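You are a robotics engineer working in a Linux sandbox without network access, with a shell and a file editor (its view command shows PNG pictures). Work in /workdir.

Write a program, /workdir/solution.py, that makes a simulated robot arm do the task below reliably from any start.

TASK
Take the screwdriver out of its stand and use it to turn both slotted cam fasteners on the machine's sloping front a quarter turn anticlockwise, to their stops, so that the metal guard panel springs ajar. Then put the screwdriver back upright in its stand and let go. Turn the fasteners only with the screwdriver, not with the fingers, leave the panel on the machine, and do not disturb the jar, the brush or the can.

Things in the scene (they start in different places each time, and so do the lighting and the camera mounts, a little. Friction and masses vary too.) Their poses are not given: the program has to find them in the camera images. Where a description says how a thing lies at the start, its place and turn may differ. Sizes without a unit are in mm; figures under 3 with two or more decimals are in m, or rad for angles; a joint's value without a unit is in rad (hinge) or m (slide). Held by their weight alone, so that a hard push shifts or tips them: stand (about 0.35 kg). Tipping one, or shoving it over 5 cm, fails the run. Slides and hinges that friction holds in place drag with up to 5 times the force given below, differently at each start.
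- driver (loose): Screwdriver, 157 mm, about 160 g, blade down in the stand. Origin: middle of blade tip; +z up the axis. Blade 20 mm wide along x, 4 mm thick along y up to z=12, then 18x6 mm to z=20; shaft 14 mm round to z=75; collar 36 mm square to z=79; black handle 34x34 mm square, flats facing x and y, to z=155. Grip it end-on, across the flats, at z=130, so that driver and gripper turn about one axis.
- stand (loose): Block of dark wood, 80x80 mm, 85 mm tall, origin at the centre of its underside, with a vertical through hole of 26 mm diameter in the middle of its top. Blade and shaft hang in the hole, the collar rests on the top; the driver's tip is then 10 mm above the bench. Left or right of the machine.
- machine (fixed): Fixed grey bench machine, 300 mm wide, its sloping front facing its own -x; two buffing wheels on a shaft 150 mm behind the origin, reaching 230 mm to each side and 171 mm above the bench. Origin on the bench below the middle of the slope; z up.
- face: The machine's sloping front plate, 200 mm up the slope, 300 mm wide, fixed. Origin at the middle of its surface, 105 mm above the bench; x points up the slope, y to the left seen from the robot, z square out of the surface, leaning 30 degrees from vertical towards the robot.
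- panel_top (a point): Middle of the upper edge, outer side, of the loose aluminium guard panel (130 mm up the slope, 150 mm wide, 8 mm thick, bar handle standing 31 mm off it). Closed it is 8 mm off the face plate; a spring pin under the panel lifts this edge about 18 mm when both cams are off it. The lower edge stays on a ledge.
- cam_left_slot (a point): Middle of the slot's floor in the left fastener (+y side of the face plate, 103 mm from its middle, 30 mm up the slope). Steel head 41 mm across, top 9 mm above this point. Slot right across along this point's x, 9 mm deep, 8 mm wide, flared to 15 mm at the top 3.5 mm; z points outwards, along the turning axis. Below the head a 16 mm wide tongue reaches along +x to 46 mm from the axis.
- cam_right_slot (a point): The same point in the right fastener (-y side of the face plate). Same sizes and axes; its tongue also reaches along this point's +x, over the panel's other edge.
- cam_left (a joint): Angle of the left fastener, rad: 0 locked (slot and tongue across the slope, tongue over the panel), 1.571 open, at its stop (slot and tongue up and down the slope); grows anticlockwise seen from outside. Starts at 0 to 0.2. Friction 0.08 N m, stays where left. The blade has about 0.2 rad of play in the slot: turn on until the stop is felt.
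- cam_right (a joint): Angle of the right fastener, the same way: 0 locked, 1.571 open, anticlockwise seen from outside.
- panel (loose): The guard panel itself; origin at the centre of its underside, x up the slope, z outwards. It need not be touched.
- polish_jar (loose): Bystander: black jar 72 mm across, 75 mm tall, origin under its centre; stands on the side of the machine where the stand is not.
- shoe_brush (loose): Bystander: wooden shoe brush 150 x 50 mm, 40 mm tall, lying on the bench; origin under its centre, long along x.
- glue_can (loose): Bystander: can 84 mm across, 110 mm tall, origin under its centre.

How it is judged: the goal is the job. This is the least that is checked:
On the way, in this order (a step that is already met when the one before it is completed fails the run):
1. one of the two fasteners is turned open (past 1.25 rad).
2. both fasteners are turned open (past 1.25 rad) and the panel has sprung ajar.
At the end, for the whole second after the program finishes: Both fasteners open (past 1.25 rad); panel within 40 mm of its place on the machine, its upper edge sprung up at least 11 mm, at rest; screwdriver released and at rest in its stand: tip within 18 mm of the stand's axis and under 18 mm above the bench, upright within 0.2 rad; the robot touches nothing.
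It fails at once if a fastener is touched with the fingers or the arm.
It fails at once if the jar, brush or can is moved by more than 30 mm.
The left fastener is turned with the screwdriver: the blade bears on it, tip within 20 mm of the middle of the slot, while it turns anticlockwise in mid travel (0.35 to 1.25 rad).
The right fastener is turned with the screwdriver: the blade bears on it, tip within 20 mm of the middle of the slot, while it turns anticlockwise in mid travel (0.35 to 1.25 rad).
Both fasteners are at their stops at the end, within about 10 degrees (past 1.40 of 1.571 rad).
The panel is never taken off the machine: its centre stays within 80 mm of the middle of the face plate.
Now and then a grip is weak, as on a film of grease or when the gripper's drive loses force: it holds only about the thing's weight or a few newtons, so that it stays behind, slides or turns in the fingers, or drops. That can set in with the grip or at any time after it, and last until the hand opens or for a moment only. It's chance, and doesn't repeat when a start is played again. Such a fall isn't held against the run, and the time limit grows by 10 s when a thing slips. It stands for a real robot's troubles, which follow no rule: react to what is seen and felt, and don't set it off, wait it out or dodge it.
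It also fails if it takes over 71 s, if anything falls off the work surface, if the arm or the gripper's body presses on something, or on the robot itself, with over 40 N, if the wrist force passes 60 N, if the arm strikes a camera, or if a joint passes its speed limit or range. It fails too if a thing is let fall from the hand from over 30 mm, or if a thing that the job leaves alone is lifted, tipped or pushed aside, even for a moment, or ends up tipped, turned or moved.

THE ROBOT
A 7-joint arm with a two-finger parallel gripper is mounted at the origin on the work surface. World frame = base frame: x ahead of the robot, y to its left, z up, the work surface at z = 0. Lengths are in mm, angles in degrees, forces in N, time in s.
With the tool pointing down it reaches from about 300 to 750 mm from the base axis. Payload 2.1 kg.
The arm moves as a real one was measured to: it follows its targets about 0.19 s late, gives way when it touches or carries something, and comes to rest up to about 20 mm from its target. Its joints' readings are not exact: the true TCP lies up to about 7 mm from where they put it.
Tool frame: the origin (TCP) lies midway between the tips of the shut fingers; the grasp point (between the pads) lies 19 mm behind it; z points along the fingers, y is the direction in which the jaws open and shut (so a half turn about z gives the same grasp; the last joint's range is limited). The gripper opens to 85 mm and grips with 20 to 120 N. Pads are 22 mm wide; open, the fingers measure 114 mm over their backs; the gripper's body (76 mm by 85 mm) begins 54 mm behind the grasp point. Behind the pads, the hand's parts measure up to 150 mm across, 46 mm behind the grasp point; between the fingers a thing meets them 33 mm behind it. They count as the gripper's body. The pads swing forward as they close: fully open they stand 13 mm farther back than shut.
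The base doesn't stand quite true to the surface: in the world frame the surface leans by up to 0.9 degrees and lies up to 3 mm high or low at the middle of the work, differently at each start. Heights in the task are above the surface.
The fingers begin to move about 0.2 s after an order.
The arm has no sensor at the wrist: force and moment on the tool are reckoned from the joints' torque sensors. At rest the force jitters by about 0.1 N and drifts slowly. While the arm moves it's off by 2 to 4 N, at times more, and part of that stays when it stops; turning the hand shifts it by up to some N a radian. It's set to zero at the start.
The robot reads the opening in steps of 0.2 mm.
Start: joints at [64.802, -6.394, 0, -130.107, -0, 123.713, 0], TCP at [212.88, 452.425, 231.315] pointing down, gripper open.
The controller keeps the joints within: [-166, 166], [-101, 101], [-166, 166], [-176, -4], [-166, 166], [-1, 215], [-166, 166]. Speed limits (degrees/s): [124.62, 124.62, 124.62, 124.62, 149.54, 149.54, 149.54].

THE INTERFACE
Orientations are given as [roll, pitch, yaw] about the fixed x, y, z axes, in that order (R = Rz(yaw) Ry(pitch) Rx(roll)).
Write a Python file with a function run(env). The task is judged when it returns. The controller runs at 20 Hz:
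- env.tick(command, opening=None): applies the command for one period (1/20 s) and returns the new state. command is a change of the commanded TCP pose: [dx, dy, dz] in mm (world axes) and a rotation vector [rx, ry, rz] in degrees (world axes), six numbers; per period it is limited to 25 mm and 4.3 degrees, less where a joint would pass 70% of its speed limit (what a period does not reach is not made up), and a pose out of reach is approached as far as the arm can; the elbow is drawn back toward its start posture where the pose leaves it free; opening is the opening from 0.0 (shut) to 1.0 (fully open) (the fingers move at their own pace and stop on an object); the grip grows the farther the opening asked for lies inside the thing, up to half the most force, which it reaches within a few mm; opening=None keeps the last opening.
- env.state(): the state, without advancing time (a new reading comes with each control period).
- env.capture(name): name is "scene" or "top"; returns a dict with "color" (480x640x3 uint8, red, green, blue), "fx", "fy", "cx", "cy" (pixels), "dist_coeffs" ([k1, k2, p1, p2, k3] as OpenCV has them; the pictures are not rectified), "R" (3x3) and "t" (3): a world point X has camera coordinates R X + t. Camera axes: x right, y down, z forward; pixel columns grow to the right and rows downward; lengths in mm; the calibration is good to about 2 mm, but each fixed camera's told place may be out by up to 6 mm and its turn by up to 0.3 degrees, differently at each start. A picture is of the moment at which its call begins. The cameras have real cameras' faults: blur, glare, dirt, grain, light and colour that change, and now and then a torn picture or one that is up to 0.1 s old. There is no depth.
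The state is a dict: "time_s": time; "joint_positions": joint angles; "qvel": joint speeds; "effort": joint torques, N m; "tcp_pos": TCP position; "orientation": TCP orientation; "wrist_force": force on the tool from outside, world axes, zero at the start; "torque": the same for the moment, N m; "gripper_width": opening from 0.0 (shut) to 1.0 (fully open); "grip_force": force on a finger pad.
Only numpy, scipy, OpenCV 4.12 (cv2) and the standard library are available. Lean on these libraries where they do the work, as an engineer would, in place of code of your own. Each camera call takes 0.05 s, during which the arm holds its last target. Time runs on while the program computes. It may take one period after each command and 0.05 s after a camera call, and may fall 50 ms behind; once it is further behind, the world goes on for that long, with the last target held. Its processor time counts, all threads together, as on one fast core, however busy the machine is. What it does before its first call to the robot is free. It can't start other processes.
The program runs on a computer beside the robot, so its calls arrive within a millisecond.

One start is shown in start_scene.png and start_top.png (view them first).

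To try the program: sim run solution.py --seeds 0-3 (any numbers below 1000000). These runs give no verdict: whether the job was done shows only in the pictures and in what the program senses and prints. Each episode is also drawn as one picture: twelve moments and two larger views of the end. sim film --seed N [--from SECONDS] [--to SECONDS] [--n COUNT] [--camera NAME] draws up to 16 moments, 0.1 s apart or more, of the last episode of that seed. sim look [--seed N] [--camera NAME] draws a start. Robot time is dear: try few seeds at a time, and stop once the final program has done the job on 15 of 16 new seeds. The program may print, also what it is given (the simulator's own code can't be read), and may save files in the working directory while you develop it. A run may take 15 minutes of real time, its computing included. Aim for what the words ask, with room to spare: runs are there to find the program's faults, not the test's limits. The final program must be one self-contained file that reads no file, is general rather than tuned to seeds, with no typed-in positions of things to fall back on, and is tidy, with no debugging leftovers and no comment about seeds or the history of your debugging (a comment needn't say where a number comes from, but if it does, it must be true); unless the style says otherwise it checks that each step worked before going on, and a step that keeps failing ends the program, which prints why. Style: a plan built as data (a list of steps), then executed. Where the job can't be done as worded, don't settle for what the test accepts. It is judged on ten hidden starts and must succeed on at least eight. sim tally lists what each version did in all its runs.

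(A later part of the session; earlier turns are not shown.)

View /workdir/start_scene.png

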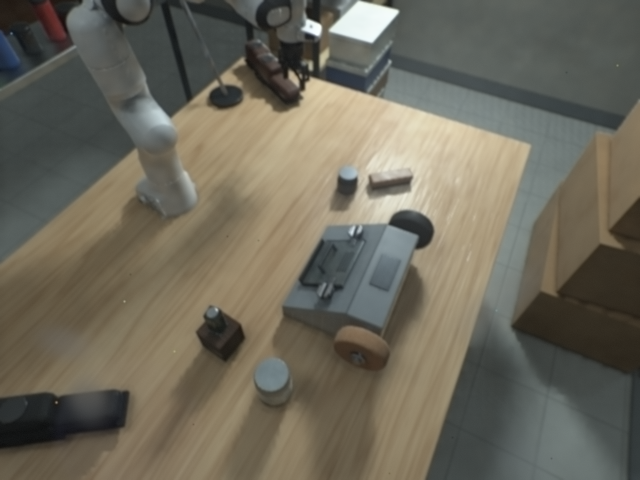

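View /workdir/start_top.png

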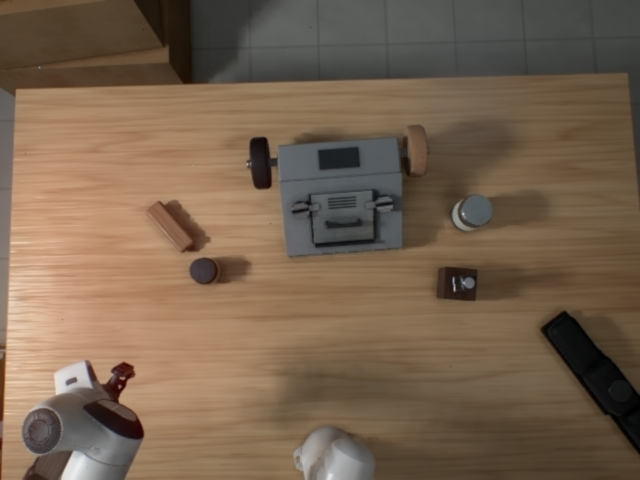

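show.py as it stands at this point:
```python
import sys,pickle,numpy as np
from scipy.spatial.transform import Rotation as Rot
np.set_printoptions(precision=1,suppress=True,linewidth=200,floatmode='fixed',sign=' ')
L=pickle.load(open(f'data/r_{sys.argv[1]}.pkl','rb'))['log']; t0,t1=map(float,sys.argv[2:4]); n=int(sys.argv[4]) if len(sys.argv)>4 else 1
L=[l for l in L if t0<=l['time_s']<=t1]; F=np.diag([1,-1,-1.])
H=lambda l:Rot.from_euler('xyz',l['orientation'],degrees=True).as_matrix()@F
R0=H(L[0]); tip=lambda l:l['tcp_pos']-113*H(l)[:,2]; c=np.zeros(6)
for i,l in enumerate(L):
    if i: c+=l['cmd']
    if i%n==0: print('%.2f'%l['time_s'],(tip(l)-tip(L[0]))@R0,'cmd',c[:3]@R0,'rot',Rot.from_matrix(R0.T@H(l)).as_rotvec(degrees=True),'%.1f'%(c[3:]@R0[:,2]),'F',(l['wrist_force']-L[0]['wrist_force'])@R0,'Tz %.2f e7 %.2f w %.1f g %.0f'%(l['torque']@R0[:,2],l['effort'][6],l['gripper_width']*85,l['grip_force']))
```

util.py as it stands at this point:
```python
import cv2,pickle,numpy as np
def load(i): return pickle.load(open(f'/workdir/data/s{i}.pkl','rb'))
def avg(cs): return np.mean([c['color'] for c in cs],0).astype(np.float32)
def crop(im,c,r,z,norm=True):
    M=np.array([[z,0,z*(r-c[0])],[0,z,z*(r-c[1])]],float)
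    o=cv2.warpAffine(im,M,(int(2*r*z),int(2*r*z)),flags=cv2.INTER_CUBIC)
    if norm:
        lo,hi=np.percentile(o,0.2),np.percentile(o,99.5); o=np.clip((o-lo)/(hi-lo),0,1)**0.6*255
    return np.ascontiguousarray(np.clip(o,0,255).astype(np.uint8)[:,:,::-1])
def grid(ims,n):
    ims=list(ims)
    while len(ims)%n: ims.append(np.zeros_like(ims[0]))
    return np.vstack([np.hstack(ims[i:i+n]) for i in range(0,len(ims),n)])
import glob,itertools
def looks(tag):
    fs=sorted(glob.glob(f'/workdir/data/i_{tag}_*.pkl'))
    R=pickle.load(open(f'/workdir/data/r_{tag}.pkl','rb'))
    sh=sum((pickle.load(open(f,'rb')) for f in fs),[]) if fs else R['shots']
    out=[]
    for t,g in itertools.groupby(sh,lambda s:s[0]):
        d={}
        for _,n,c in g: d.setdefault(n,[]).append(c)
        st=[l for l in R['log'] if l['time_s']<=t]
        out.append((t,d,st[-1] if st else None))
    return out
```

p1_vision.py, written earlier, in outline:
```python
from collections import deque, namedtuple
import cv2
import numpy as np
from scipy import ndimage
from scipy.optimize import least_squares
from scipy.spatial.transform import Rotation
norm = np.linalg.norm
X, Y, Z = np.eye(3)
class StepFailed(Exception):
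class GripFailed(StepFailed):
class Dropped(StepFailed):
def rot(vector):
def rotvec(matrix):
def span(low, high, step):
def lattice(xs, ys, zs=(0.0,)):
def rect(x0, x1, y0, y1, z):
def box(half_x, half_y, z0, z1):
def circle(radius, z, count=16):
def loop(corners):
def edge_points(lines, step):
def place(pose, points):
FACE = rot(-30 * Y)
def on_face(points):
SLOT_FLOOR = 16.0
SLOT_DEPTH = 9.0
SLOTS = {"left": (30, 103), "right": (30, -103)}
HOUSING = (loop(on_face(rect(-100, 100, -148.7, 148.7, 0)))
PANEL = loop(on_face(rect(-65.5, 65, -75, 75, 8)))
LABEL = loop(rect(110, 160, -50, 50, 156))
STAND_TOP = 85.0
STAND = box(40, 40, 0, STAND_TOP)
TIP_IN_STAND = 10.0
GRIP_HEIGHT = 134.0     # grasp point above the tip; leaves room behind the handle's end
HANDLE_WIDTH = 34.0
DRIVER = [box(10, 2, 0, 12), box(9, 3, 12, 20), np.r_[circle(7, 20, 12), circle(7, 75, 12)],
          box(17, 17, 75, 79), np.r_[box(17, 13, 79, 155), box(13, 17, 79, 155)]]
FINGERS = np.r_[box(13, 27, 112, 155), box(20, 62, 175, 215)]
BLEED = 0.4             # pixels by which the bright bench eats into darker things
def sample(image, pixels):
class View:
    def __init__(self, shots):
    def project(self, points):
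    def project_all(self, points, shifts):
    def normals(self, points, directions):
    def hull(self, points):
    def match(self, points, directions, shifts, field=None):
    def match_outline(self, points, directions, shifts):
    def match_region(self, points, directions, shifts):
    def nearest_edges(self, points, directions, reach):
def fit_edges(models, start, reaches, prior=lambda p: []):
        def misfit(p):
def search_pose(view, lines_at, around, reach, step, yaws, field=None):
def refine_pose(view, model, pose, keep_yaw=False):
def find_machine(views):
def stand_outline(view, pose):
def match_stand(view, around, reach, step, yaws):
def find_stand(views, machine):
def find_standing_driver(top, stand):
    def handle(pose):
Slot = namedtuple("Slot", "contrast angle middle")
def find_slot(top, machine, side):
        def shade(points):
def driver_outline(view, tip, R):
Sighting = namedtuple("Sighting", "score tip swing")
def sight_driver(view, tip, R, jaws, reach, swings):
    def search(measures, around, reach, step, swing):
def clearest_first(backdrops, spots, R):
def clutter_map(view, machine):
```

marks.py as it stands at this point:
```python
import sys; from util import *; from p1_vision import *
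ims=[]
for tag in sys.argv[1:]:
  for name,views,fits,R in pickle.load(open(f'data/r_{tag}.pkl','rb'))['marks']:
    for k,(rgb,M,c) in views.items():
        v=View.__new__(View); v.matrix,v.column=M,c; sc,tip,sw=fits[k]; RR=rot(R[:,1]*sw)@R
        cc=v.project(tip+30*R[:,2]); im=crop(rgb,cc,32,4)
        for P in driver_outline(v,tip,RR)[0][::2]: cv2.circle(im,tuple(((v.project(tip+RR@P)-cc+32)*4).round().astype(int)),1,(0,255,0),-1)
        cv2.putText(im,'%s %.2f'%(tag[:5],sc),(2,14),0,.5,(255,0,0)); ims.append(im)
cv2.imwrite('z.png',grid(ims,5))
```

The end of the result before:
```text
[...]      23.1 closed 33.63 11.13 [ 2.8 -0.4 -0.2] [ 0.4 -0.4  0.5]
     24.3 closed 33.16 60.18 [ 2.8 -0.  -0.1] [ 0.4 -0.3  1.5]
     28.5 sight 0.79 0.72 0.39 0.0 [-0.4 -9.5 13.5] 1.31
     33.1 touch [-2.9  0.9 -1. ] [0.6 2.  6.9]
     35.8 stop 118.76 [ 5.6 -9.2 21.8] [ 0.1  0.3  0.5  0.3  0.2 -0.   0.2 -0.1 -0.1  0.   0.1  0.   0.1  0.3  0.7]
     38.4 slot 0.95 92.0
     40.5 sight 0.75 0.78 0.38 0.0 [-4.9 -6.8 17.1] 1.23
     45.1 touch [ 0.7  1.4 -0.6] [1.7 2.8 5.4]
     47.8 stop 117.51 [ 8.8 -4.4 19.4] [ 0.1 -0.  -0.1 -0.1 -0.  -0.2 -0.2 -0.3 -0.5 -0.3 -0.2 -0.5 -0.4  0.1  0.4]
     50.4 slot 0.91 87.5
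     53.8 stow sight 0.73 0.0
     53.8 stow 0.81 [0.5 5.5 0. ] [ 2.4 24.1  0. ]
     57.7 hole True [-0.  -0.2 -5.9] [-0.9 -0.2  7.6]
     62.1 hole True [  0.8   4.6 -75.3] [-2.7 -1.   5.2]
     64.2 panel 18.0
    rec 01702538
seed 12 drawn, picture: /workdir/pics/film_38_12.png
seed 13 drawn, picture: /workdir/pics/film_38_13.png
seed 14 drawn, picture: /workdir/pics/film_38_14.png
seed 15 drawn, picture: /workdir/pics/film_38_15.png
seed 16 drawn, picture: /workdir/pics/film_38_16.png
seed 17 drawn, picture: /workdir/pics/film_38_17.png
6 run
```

```bash
cd /workdir; cat > e3_body.py <<'E'
def run(env):
    j=Job(env); a=j.arm; j.survey(); home=a.tip; hR=a.R
    def top_look(tag):
        a.guard=None
        a.move(np.r_[a.goal[:2],110],np.r_[a.goal[:2]+[-140,90*np.sign(a.goal[1])],130]); a.wait(.3)
        V=j.look('top','scene'); s=find_stand(V,j.machine); d=find_standing_driver(V['top'],s['top'])
        dbg(tag,'stand',s['top'],s['scene'],'driver-stand',(d-s['top']))
    V0={k:v[0] for k,v in j.backdrops.items()}; s0=dict(j.stands)
    dbg('start','stand',s0['top'],s0['scene'],'driver-stand',find_standing_driver(V0['top'],s0['top'])-s0['top'])
    spot=np.r_[j.driver[:2],10]
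    a.move(spot+75*Z,R=rot(Z*j.driver[2]),speed=380); a.settle(5,.8); a.move(spot,speed=130); a.settle(2,1); a.wait(1,a.R[:,1],0.); dbg(a.width,a.tip-spot); a.wait(.7,'all',1.)
    top_look('squeezed')
    j.take_driver(); first=np.r_[s0['scene'][:2],85]; hole=j.seated+75*Z
    for yaw,z in ((j.driver[2],140),(j.driver[2],190),(24,190),(-66,190),(114,190)):
        a.move(np.r_[j.seated[:2],z],R=rot(Z*yaw)); a.settle(2,1); v=j.look('scene')['scene']; due=a.tip-hole+first
        s=sight_driver(v,due,a.R,a.R[:,1],28,[0]); ray=s.tip-v.eye; tip=s.tip+ray*(due[2]-s.tip[2])/ray[2]
        dbg('yaw',yaw,z,s.score,'world',tip-due)
    j.stow_driver(); top_look('stowed')
E
cat p1_vision.py p2_arm.py p3_job.py e3_body.py harness.py > e3.py; sim run e3.py --seeds 14; sim run e3.py --seeds 10
```

```text
seed 14: ran (35.04 s, 0.54 s of it while the program computed)
  peaks (forces smoothed over 0.04 s; joint_speed as a share of its limit): {'wrist_N': 5.55, 'joint_speed': 0.49}
  printed:
      0.0 survey [647.6 -26.6   8.5] [398.3 369.4 -18.2] [401.8 376.1 -21.3] [9.4 9.5 8.1 3.5]
      0.0 start stand [398.3 369.4 -18.2] [400.9 374.8 -18.2] driver-stand [ 2.6  4.8 -3.1]
      5.8 33.39 [-0.7  1.6  0.7]
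      8.3 squeezed stand [400.4 374.  -15.6] [400.5 375.1 -15.6] driver-stand [ 2.6  3.9 -4.4]
     13.0 closed 33.16 59.71 [-1.   0.4  0.4] [-0.4  2.2 -1.9]
     15.1 yaw -21.33 140 0.75 world [-0.8  5.8  0. ]
     16.9 yaw -21.33 190 0.76 world [-0.4  5.9  0. ]
     18.2 yaw 24 190 0.73 world [ 1.1 14.2  0. ]
     20.2 yaw -66 190 0.6 world [-6.2 -1.3  0. ]
     23.5 yaw 114 190 0.56 world [-14.5  18.3   0. ]
     25.6 stow sight 0.74 -1.0
     25.6 stow 0.9 [ 0.4 -1.1  0. ] [ 5.1 10.   0. ]
     30.8 hole True [  1.1  -0.9 -75. ] [ 0.6 -0.5  5.8]
     33.3 stowed stand [398.7 369.4 -17.4] [400.5 374.4 -17.4] driver-stand [ 4.6  4.8 34.1]
    rec 01288443
seed 14 drawn, picture: /workdir/pics/film_39_14.png
1 run
seed 10: ran (35.08 s, 0.43 s of it while the program computed)
  peaks (forces smoothed over 0.04 s; joint_speed as a share of its limit): {'wrist_N': 5.86, 'joint_speed': 0.48}
  printed:
      0.0 survey [578.7 -68.6  -8.3] [412.1 318.7  -5.8] [413.7 324.8   4.9] [7.6 9.5 7.9 5. ]
      0.0 start stand [412.1 318.7  -5.8] [414.3 330.7  -5.8] driver-stand [ 0.9  1.9 10.7]
      5.4 33.16 [-1.2  1.9  0.4]
      7.8 squeezed stand [412.2 323.6  -5.9] [414.7 335.1  -5.9] driver-stand [ 0.8  7.3 10.9]
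     12.5 closed 33.16 59.77 [-0.3  0.3  0.3] [ 0.2  1.1 -0.2]
     14.7 yaw 4.87 140 0.78 world [-2.8 12.3  0. ]
     16.4 yaw 4.87 190 0.78 world [-2.9 13.6  0. ]
     17.4 yaw 24 190 0.76 world [-2.8 13.7  0. ]
     19.6 yaw -66 190 0.62 world [-3.8 10.   0. ]
     23.7 yaw 114 190 0.58 world [-5.7 14.   0. ]
     25.9 stow sight 0.77 0.0
     25.9 stow 0.9 [-0.4  4.6  0. ] [ 3.5 12.7  0. ]
     30.9 hole True [  1.5   0.5 -75.2] [-0.5 -0.4  5.7]
     33.4 stowed stand [411.3 324.1  -5.5] [413.9 335.4  -5.5] driver-stand [ 4.  -0.6 16.9]
    rec 01883921
seed 10 drawn, picture: /workdir/pics/film_40_10.png
1 run
```

```bash
cd /workdir; python3 show.py 01702538 55.4 58.2 3; echo; python3 show.py 01702538 11.5 15.4 4; echo;  python3 show.py 01738540 5.2 7.3 3
```

```text
55.41 [ 0.0  0.0  0.0] cmd [ 0.0  0.0  0.0] rot [ 0.0  0.0  0.0] 0.0 F [ 0.0  0.0  0.0] Tz 0.42 e7 -0.04 w 33.4 g 48
55.56 [ 0.5 -0.3 -0.8] cmd [ 3.1  1.2 -0.7] rot [ 0.1  0.0 -0.1] 0.0 F [ 0.2 -0.1 -0.1] Tz 0.43 e7 0.08 w 33.4 g 48
55.71 [ 1.0 -0.2 -2.8] cmd [ 5.8  2.4 -4.1] rot [ 0.1  0.1 -0.1] 0.0 F [-0.3  0.4  0.5] Tz 0.34 e7 0.01 w 33.4 g 48
55.86 [ 2.7  1.1 -5.5] cmd [ 7.1  2.7 -8.5] rot [ 0.2  0.2 -0.1] 0.0 F [-0.8  0.1  1.1] Tz 0.25 e7 -0.18 w 33.4 g 48
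56.01 [ 4.4  2.4 -9.9] cmd [  7.3   2.5 -15.3] rot [ 0.3  0.3 -0.0] -0.0 F [ 0.1  0.5  1.3] Tz 0.39 e7 0.18 w 33.4 g 48
56.16 [  5.9   3.3 -15.5] cmd [  7.0   2.0 -21.9] rot [ 0.3  0.4 -0.0] -0.0 F [-0.9  0.3  1.6] Tz 0.21 e7 0.03 w 33.4 g 48
56.31 [  7.4   4.1 -21.3] cmd [  5.6   1.1 -26.7] rot [ 0.4  0.5 -0.0] -0.1 F [ 0.8 -0.1  1.6] Tz 0.55 e7 0.22 w 33.4 g 48
56.46 [  8.2   4.7 -26.2] cmd [  3.6  -0.2 -29.9] rot [ 0.5  0.6 -0.0] -0.1 F [ 1.0  0.1  1.1] Tz 0.53 e7 0.37 w 33.4 g 48
56.61 [  7.4   4.6 -29.9] cmd [  1.9  -1.5 -32.4] rot [ 0.5  0.6 -0.0] -0.1 F [ 0.8 -0.1  0.7] Tz 0.55 e7 0.39 w 33.4 g 48
56.76 [  6.0   4.3 -33.1] cmd [  1.1  -2.5 -35.3] rot [ 0.5  0.6 -0.0] -0.2 F [ 0.5 -0.3  0.9] Tz 0.51 e7 0.43 w 33.4 g 48
56.91 [  5.1   3.8 -36.1] cmd [  0.7  -3.4 -38.9] rot [ 0.4  0.5  0.0] -0.2 F [ 0.3 -0.4  1.2] Tz 0.48 e7 0.53 w 33.4 g 48
57.06 [  4.5   2.5 -39.0] cmd [  0.8  -3.6 -42.9] rot [ 0.3  0.4  0.1] -0.4 F [ 0.8  0.4  1.1] Tz 0.53 e7 0.64 w 33.4 g 48
57.21 [  3.9   1.5 -42.0] cmd [  1.3  -3.4 -47.1] rot [ 0.2  0.3  0.2] -0.5 F [ 0.2  0.9  1.5] Tz 0.40 e7 0.68 w 33.4 g 48
57.36 [  3.7   1.2 -45.4] cmd [  2.0  -3.1 -51.3] rot [ 0.2  0.3  0.3] -0.7 F [ 0.5  0.7  2.2] Tz 0.45 e7 0.72 w 33.4 g 48
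57.51 [  4.1   1.4 -49.5] cmd [  2.4  -2.9 -55.5] rot [ 0.2  0.3  0.3] -0.9 F [ 0.7  0.7  3.0] Tz 0.49 e7 0.98 w 33.4 g 48
57.66 [  4.8   1.4 -49.6] cmd [  2.5  -2.7 -61.2] rot [ 0.2  0.2  0.3] -1.1 F [-0.7  0.0  7.5] Tz 0.48 e7 0.96 w 33.4 g 48
57.81 [  5.0   1.5 -49.6] cmd [  2.1  -3.2 -45.8] rot [ 0.1  0.2  0.2] -0.6 F [ 0.7  0.6  3.9] Tz 0.47 e7 0.75 w 33.4 g 48
57.96 [  5.1   1.5 -49.5] cmd [  2.1  -3.3 -37.4] rot [ 0.1  0.2  0.2] -0.6 F [ 0.4  0.4  2.6] Tz 0.48 e7 0.63 w 33.4 g 48
58.11 [  6.7   1.9 -47.7] cmd [  1.8  -3.4 -26.0] rot [ 0.2 -0.0  0.2] -0.5 F [ 0.7  1.2  1.8] Tz 0.50 e7 0.60 w 33.4 g 48

11.53 [ 0.0  0.0  0.0] cmd [ 0.0  0.0  0.0] rot [ 0.0  0.0  0.0] 0.0 F [ 0.0  0.0  0.0] Tz 0.48 e7 -0.12 w 33.2 g 65
11.73 [ 45.9 -11.4  -5.4] cmd [29.2 -3.7 -1.6] rot [-0.1  0.1 12.6] 8.9 F [ 3.0  0.6 -0.4] Tz 0.93 e7 0.65 w 33.2 g 65
11.93 [ 71.5 -16.7  -6.2] cmd [33.4  0.6 -2.2] rot [-0.0  0.2 20.2] 11.2 F [ 1.8  0.3  0.8] Tz 0.75 e7 0.45 w 33.2 g 65
12.13 [69.4 -9.8 -3.7] cmd [16.2  9.7 -0.3] rot [  0.7   0.5  23.0] 13.8 F [ 1.1  0.1  1.4] Tz 0.79 e7 0.31 w 33.2 g 65
12.33 [47.3  1.6 -1.2] cmd [-23.6   9.8  10.9] rot [  1.4   1.2  26.4] 20.1 F [ 1.6  0.9  1.4] Tz 0.92 e7 0.32 w 33.2 g 65
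12.53 [ 2.2  3.4  3.0] cmd [-69.3  11.4  23.3] rot [  0.6   3.6  32.4] 27.1 F [-0.5 -0.2 -0.8] Tz 0.73 e7 0.13 w 33.2 g 65
12.73 [-49.9   2.5  15.0] cmd [-115.5   13.3   35.4] rot [-0.5  6.4 39.2] 34.1 F [-1.9 -1.0  0.7] Tz 0.53 e7 -0.07 w 33.2 g 65
12.93 [-99.7  -0.3  30.1] cmd [-162.3   15.7   47.1] rot [-1.4  9.2 46.1] 41.1 F [-0.7  0.4 -0.2] Tz 0.91 e7 0.34 w 33.2 g 65
13.13 [-148.3   -4.8   47.5] cmd [-209.8   18.5   58.3] rot [-2.2 11.9 52.9] 48.1 F [ 0.1 -0.8 -0.3] Tz 0.90 e7 0.27 w 33.2 g 65
13.33 [-196.6   -8.4   62.9] cmd [-258.2   21.6   68.9] rot [-3.1 14.7 59.7] 55.1 F [-0.0 -0.5 -0.3] Tz 0.92 e7 0.33 w 33.2 g 65
13.53 [-245.5  -11.3   75.2] cmd [-307.4   24.9   79.4] rot [-4.2 17.5 66.6] 62.0 F [-2.2 -0.3  1.1] Tz 0.75 e7 0.07 w 33.2 g 65
13.73 [-294.7  -13.8   86.9] cmd [-357.4   28.3   89.6] rot [-5.4 20.3 73.4] 69.0 F [-2.4 -1.0 -0.5] Tz 0.56 e7 -0.04 w 33.2 g 65
13.93 [-343.6  -16.3   98.6] cmd [-400.8   27.7   89.1] rot [-6.6 23.2 80.3] 76.0 F [-2.0 -1.7  1.6] Tz 0.40 e7 -0.28 w 33.2 g 65
14.13 [-385.5  -21.9   98.3] cmd [-422.2   17.7   62.6] rot [-7.5 26.2 87.1] 82.2 F [-3.4 -0.2  0.7] Tz 0.53 e7 0.04 w 33.2 g 65
14.33 [-404.4  -35.9   71.9] cmd [-426.4   10.6   44.6] rot [-9.0 29.0 92.7] 84.7 F [-2.9 -1.0 -0.8] Tz 0.42 e7 -0.04 w 33.2 g 65
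14.53 [-408.4  -47.7   50.9] cmd [-423.5    9.5   46.2] rot [-10.5  30.7  94.8] 84.2 F [-3.7 -1.0 -1.0] Tz 0.52 e7 -0.04 w 33.2 g 65
14.73 [-409.1  -45.2   50.6] cmd [-420.4    7.3   50.3] rot [-10.2  31.2  94.5] 83.7 F [-4.2 -0.0 -0.3] Tz 0.71 e7 0.06 w 33.2 g 65
14.93 [-408.2  -42.3   54.4] cmd [-418.4    2.7   51.6] rot [-9.8 31.2 94.1] 83.7 F [-5.1 -0.9 -1.0] Tz 0.60 e7 0.16 w 33.2 g 65
15.13 [-407.0  -43.0   56.8] cmd [-417.4   -1.5   51.1] rot [-10.0  31.3  94.1] 83.6 F [-4.8 -0.2 -1.0] Tz 0.72 e7 0.30 w 33.2 g 65

5.24 [ 0.0  0.0  0.0] cmd [ 0.0  0.0  0.0] rot [ 0.0  0.0  0.0] 0.0 F [ 0.0  0.0  0.0] Tz -0.38 e7 -0.24 w 85.1 g 0
5.39 [ 1.6 -1.1 -8.5] cmd [ 2.0 -1.9  3.0] rot [ 0.0 -0.1 -0.2] 0.0 F [ 0.2  0.4  0.5] Tz -0.43 e7 -0.28 w 85.1 g 0
5.54 [ 3.1 -2.5 -8.7] cmd [ 3.3 -3.0  5.7] rot [-0.0 -0.4 -0.3] 0.1 F [ 0.2  0.1  0.6] Tz -0.37 e7 -0.38 w 85.1 g 0
5.69 [ 5.6 -4.8 -6.8] cmd [ 3.6 -2.6  7.4] rot [-0.1 -0.8 -0.4] 0.2 F [ 0.6 -0.1  0.7] Tz -0.37 e7 -0.44 w 85.1 g 0
5.84 [ 8.1 -5.8 -5.6] cmd [ 2.7 -1.8  8.6] rot [-0.1 -1.1 -0.4] 0.4 F [ 1.1  0.1  0.9] Tz -0.40 e7 -0.27 w 85.1 g 0
5.99 [ 9.6 -5.2 -5.3] cmd [ 1.2 -1.3  9.7] rot [-0.0 -1.3 -0.3] 0.4 F [ 0.5  0.9  0.8] Tz -0.49 e7 -0.37 w 85.1 g 0
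6.14 [10.5 -5.1 -4.4] cmd [-0.6 -0.8 10.3] rot [-0.0 -1.5 -0.3] 0.5 F [ 0.5  1.2  0.8] Tz -0.54 e7 -0.34 w 85.1 g 0
6.29 [ 9.8 -6.1 -3.5] cmd [-0.6 -0.7 10.3] rot [-0.2 -1.4 -0.0] 0.5 F [ 0.8  1.5  1.3] Tz -0.59 e7 -0.26 w 85.1 g 0
6.44 [ 9.6 -6.4 -3.2] cmd [-0.6 -0.7 10.3] rot [-0.2 -1.4  0.1] 0.5 F [ 1.1  1.4  1.7] Tz -0.58 e7 -0.30 w 85.1 g 0
6.59 [ 9.8 -6.1 -3.3] cmd [-0.6 -0.7 10.3] rot [-0.1 -1.4  0.2] 0.5 F [ 1.2  1.3  1.5] Tz -0.57 e7 -0.15 w 65.9 g 0
6.74 [ 9.9 -6.0 -3.4] cmd [-0.6 -0.7 10.3] rot [-0.1 -1.4  0.3] 0.5 F [ 0.9  1.5  1.2] Tz -0.58 e7 -0.11 w 43.8 g 0
6.89 [10.5 -6.5 -2.1] cmd [-0.6 -0.7 10.3] rot [-0.2 -1.6  0.4] 0.5 F [ 0.3  1.1  0.2] Tz -0.48 e7 -0.03 w 33.2 g 60
7.04 [10.5 -6.3 -2.4] cmd [-0.6 -0.7 10.3] rot [-0.1 -1.5  0.4] 0.5 F [ 0.8  0.7  0.1] Tz -0.46 e7 0.09 w 33.2 g 60
7.19 [10.5 -6.1 -2.6] cmd [-0.6 -0.7 10.3] rot [-0.1 -1.5  0.4] 0.5 F [ 1.0  0.7 -0.1] Tz -0.46 e7 -0.09 w 33.2 g 60
```

```bash
cd /workdir; cat > t14.py <<'E'
from util import *; from p1_vision import *
np.set_printoptions(precision=1,suppress=True,linewidth=200)
lim=np.array([124.62]*4+[149.54]*3)
for tag in '00269026 01738540 01288443 01344875 02557831 01702538 02139452 01765308'.split():
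    L=pickle.load(open(f'data/r_{tag}.pkl','rb'))['log']; t=np.array([l['time_s'] for l in L]); q=np.array([l['joint_positions'] for l in L]); v=abs(np.array([l['qvel'] for l in L]))/lim
    c=np.cumsum([l['cmd'][:3] for l in L],0)+[212.88,452.425,231.315]; e=c-np.array([l['tcp_pos'] for l in L])
    print(tag,'fast at',sorted({(round(t[i]),int(v[i].argmax())+1) for i in np.where(v.max(1)>.62)[0]}),'end offset',e[-1],'qmin',q.min(0).round(),'qmax',q.max(0).round())
    K=looks(tag); V={k:View(K[0][1][k]) for k in K[0][1]}; s=find_stand(V,find_machine(V)['top'])['top']; o=[]
    for tt,d,st in K:
        if 'top' not in d or (len(d)==2 and tt>0): continue
        top=View(d['top']); spots = lattice(span(-14, 14, 1), span(-14, 14, 1)) + np.r_[s[:2], 0]
        ring = lambda r: sample(top.log, top.project(spots[:, None] + circle(r, 167, 24))).mean(2)
        o.append(np.sqrt(np.maximum(ring(12) - ring(18), 0)).mean(1).max())
    print('   cap',np.round(o,2)*10)
E
python3 t14.py
```

```text
00269026 fast at [] end offset [-2.4  2.4  2.2] qmin [  -9.  -47.  -15. -165.  -39.  112.   -0.] qmax [ 65.  17.  15. -96.   2. 168. 141.]
   cap [7.7 1.5 1.5 3.7 1.5]
01738540 fast at [(20, 7), (21, 7), (32, 7), (33, 7)] end offset [-2.3 -2.9  2.3] qmin [ -34.  -37.  -42. -158.  -25.  112. -100.] qmax [  65.   14.   38. -115.   25.  168.  114.]
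   cap [8.  1.9 2.2 3.3]
01288443 fast at [] end offset [ -7.1 -10.    5.2] qmin [  43.   -6.   -8. -130.   -1.  111.  -72.] qmax [  65.   13.    8. -102.    1.  138.  110.]
   cap [7.5]
01344875 fast at [(32, 7), (33, 7)] end offset [-3.  -4.1  2.7] qmin [ -39.  -44.  -50. -162.  -32.  115.  -97.] qmax [  65.    8.   43. -123.   29.  170.  126.]
   cap [8.3 2.5 2.5 3.5]
02557831 fast at [(23, 7), (34, 7)] end offset [-2.5 -2.8  2.2] qmin [ -31.  -48.  -41. -160.  -34.  114.  -78.] qmax [  65.    6.   44. -125.   23.  170.  130.]
   cap [8.  2.8 2.8 3.2]
01702538 fast at [(11, 7), (12, 7), (50, 7)] end offset [-2.4  1.7  1.9] qmin [ -18.  -23.  -19. -146.  -25.  116.  -50.] qmax [  65.   10.   24. -107.   21.  169.  127.]
   cap [7.6 2.2 2.3 3.2]
02139452 fast at [] end offset [-3.2  3.1  2.1] qmin [ -17.  -33.  -22. -159.  -35.  114.  -25.] qmax [  65.   11.   21. -105.   11.  168.  131.]
   cap [5.  1.3 1.2 2.9]
01765308 fast at [] end offset [-2.7  4.1  2.9] qmin [ -20.  -29.  -25. -157.  -14.  114.  -83.] qmax [  65.   13.   23. -103.   36.  169.  111.]
   cap [7.6 1.6 1.9 3.2]
```

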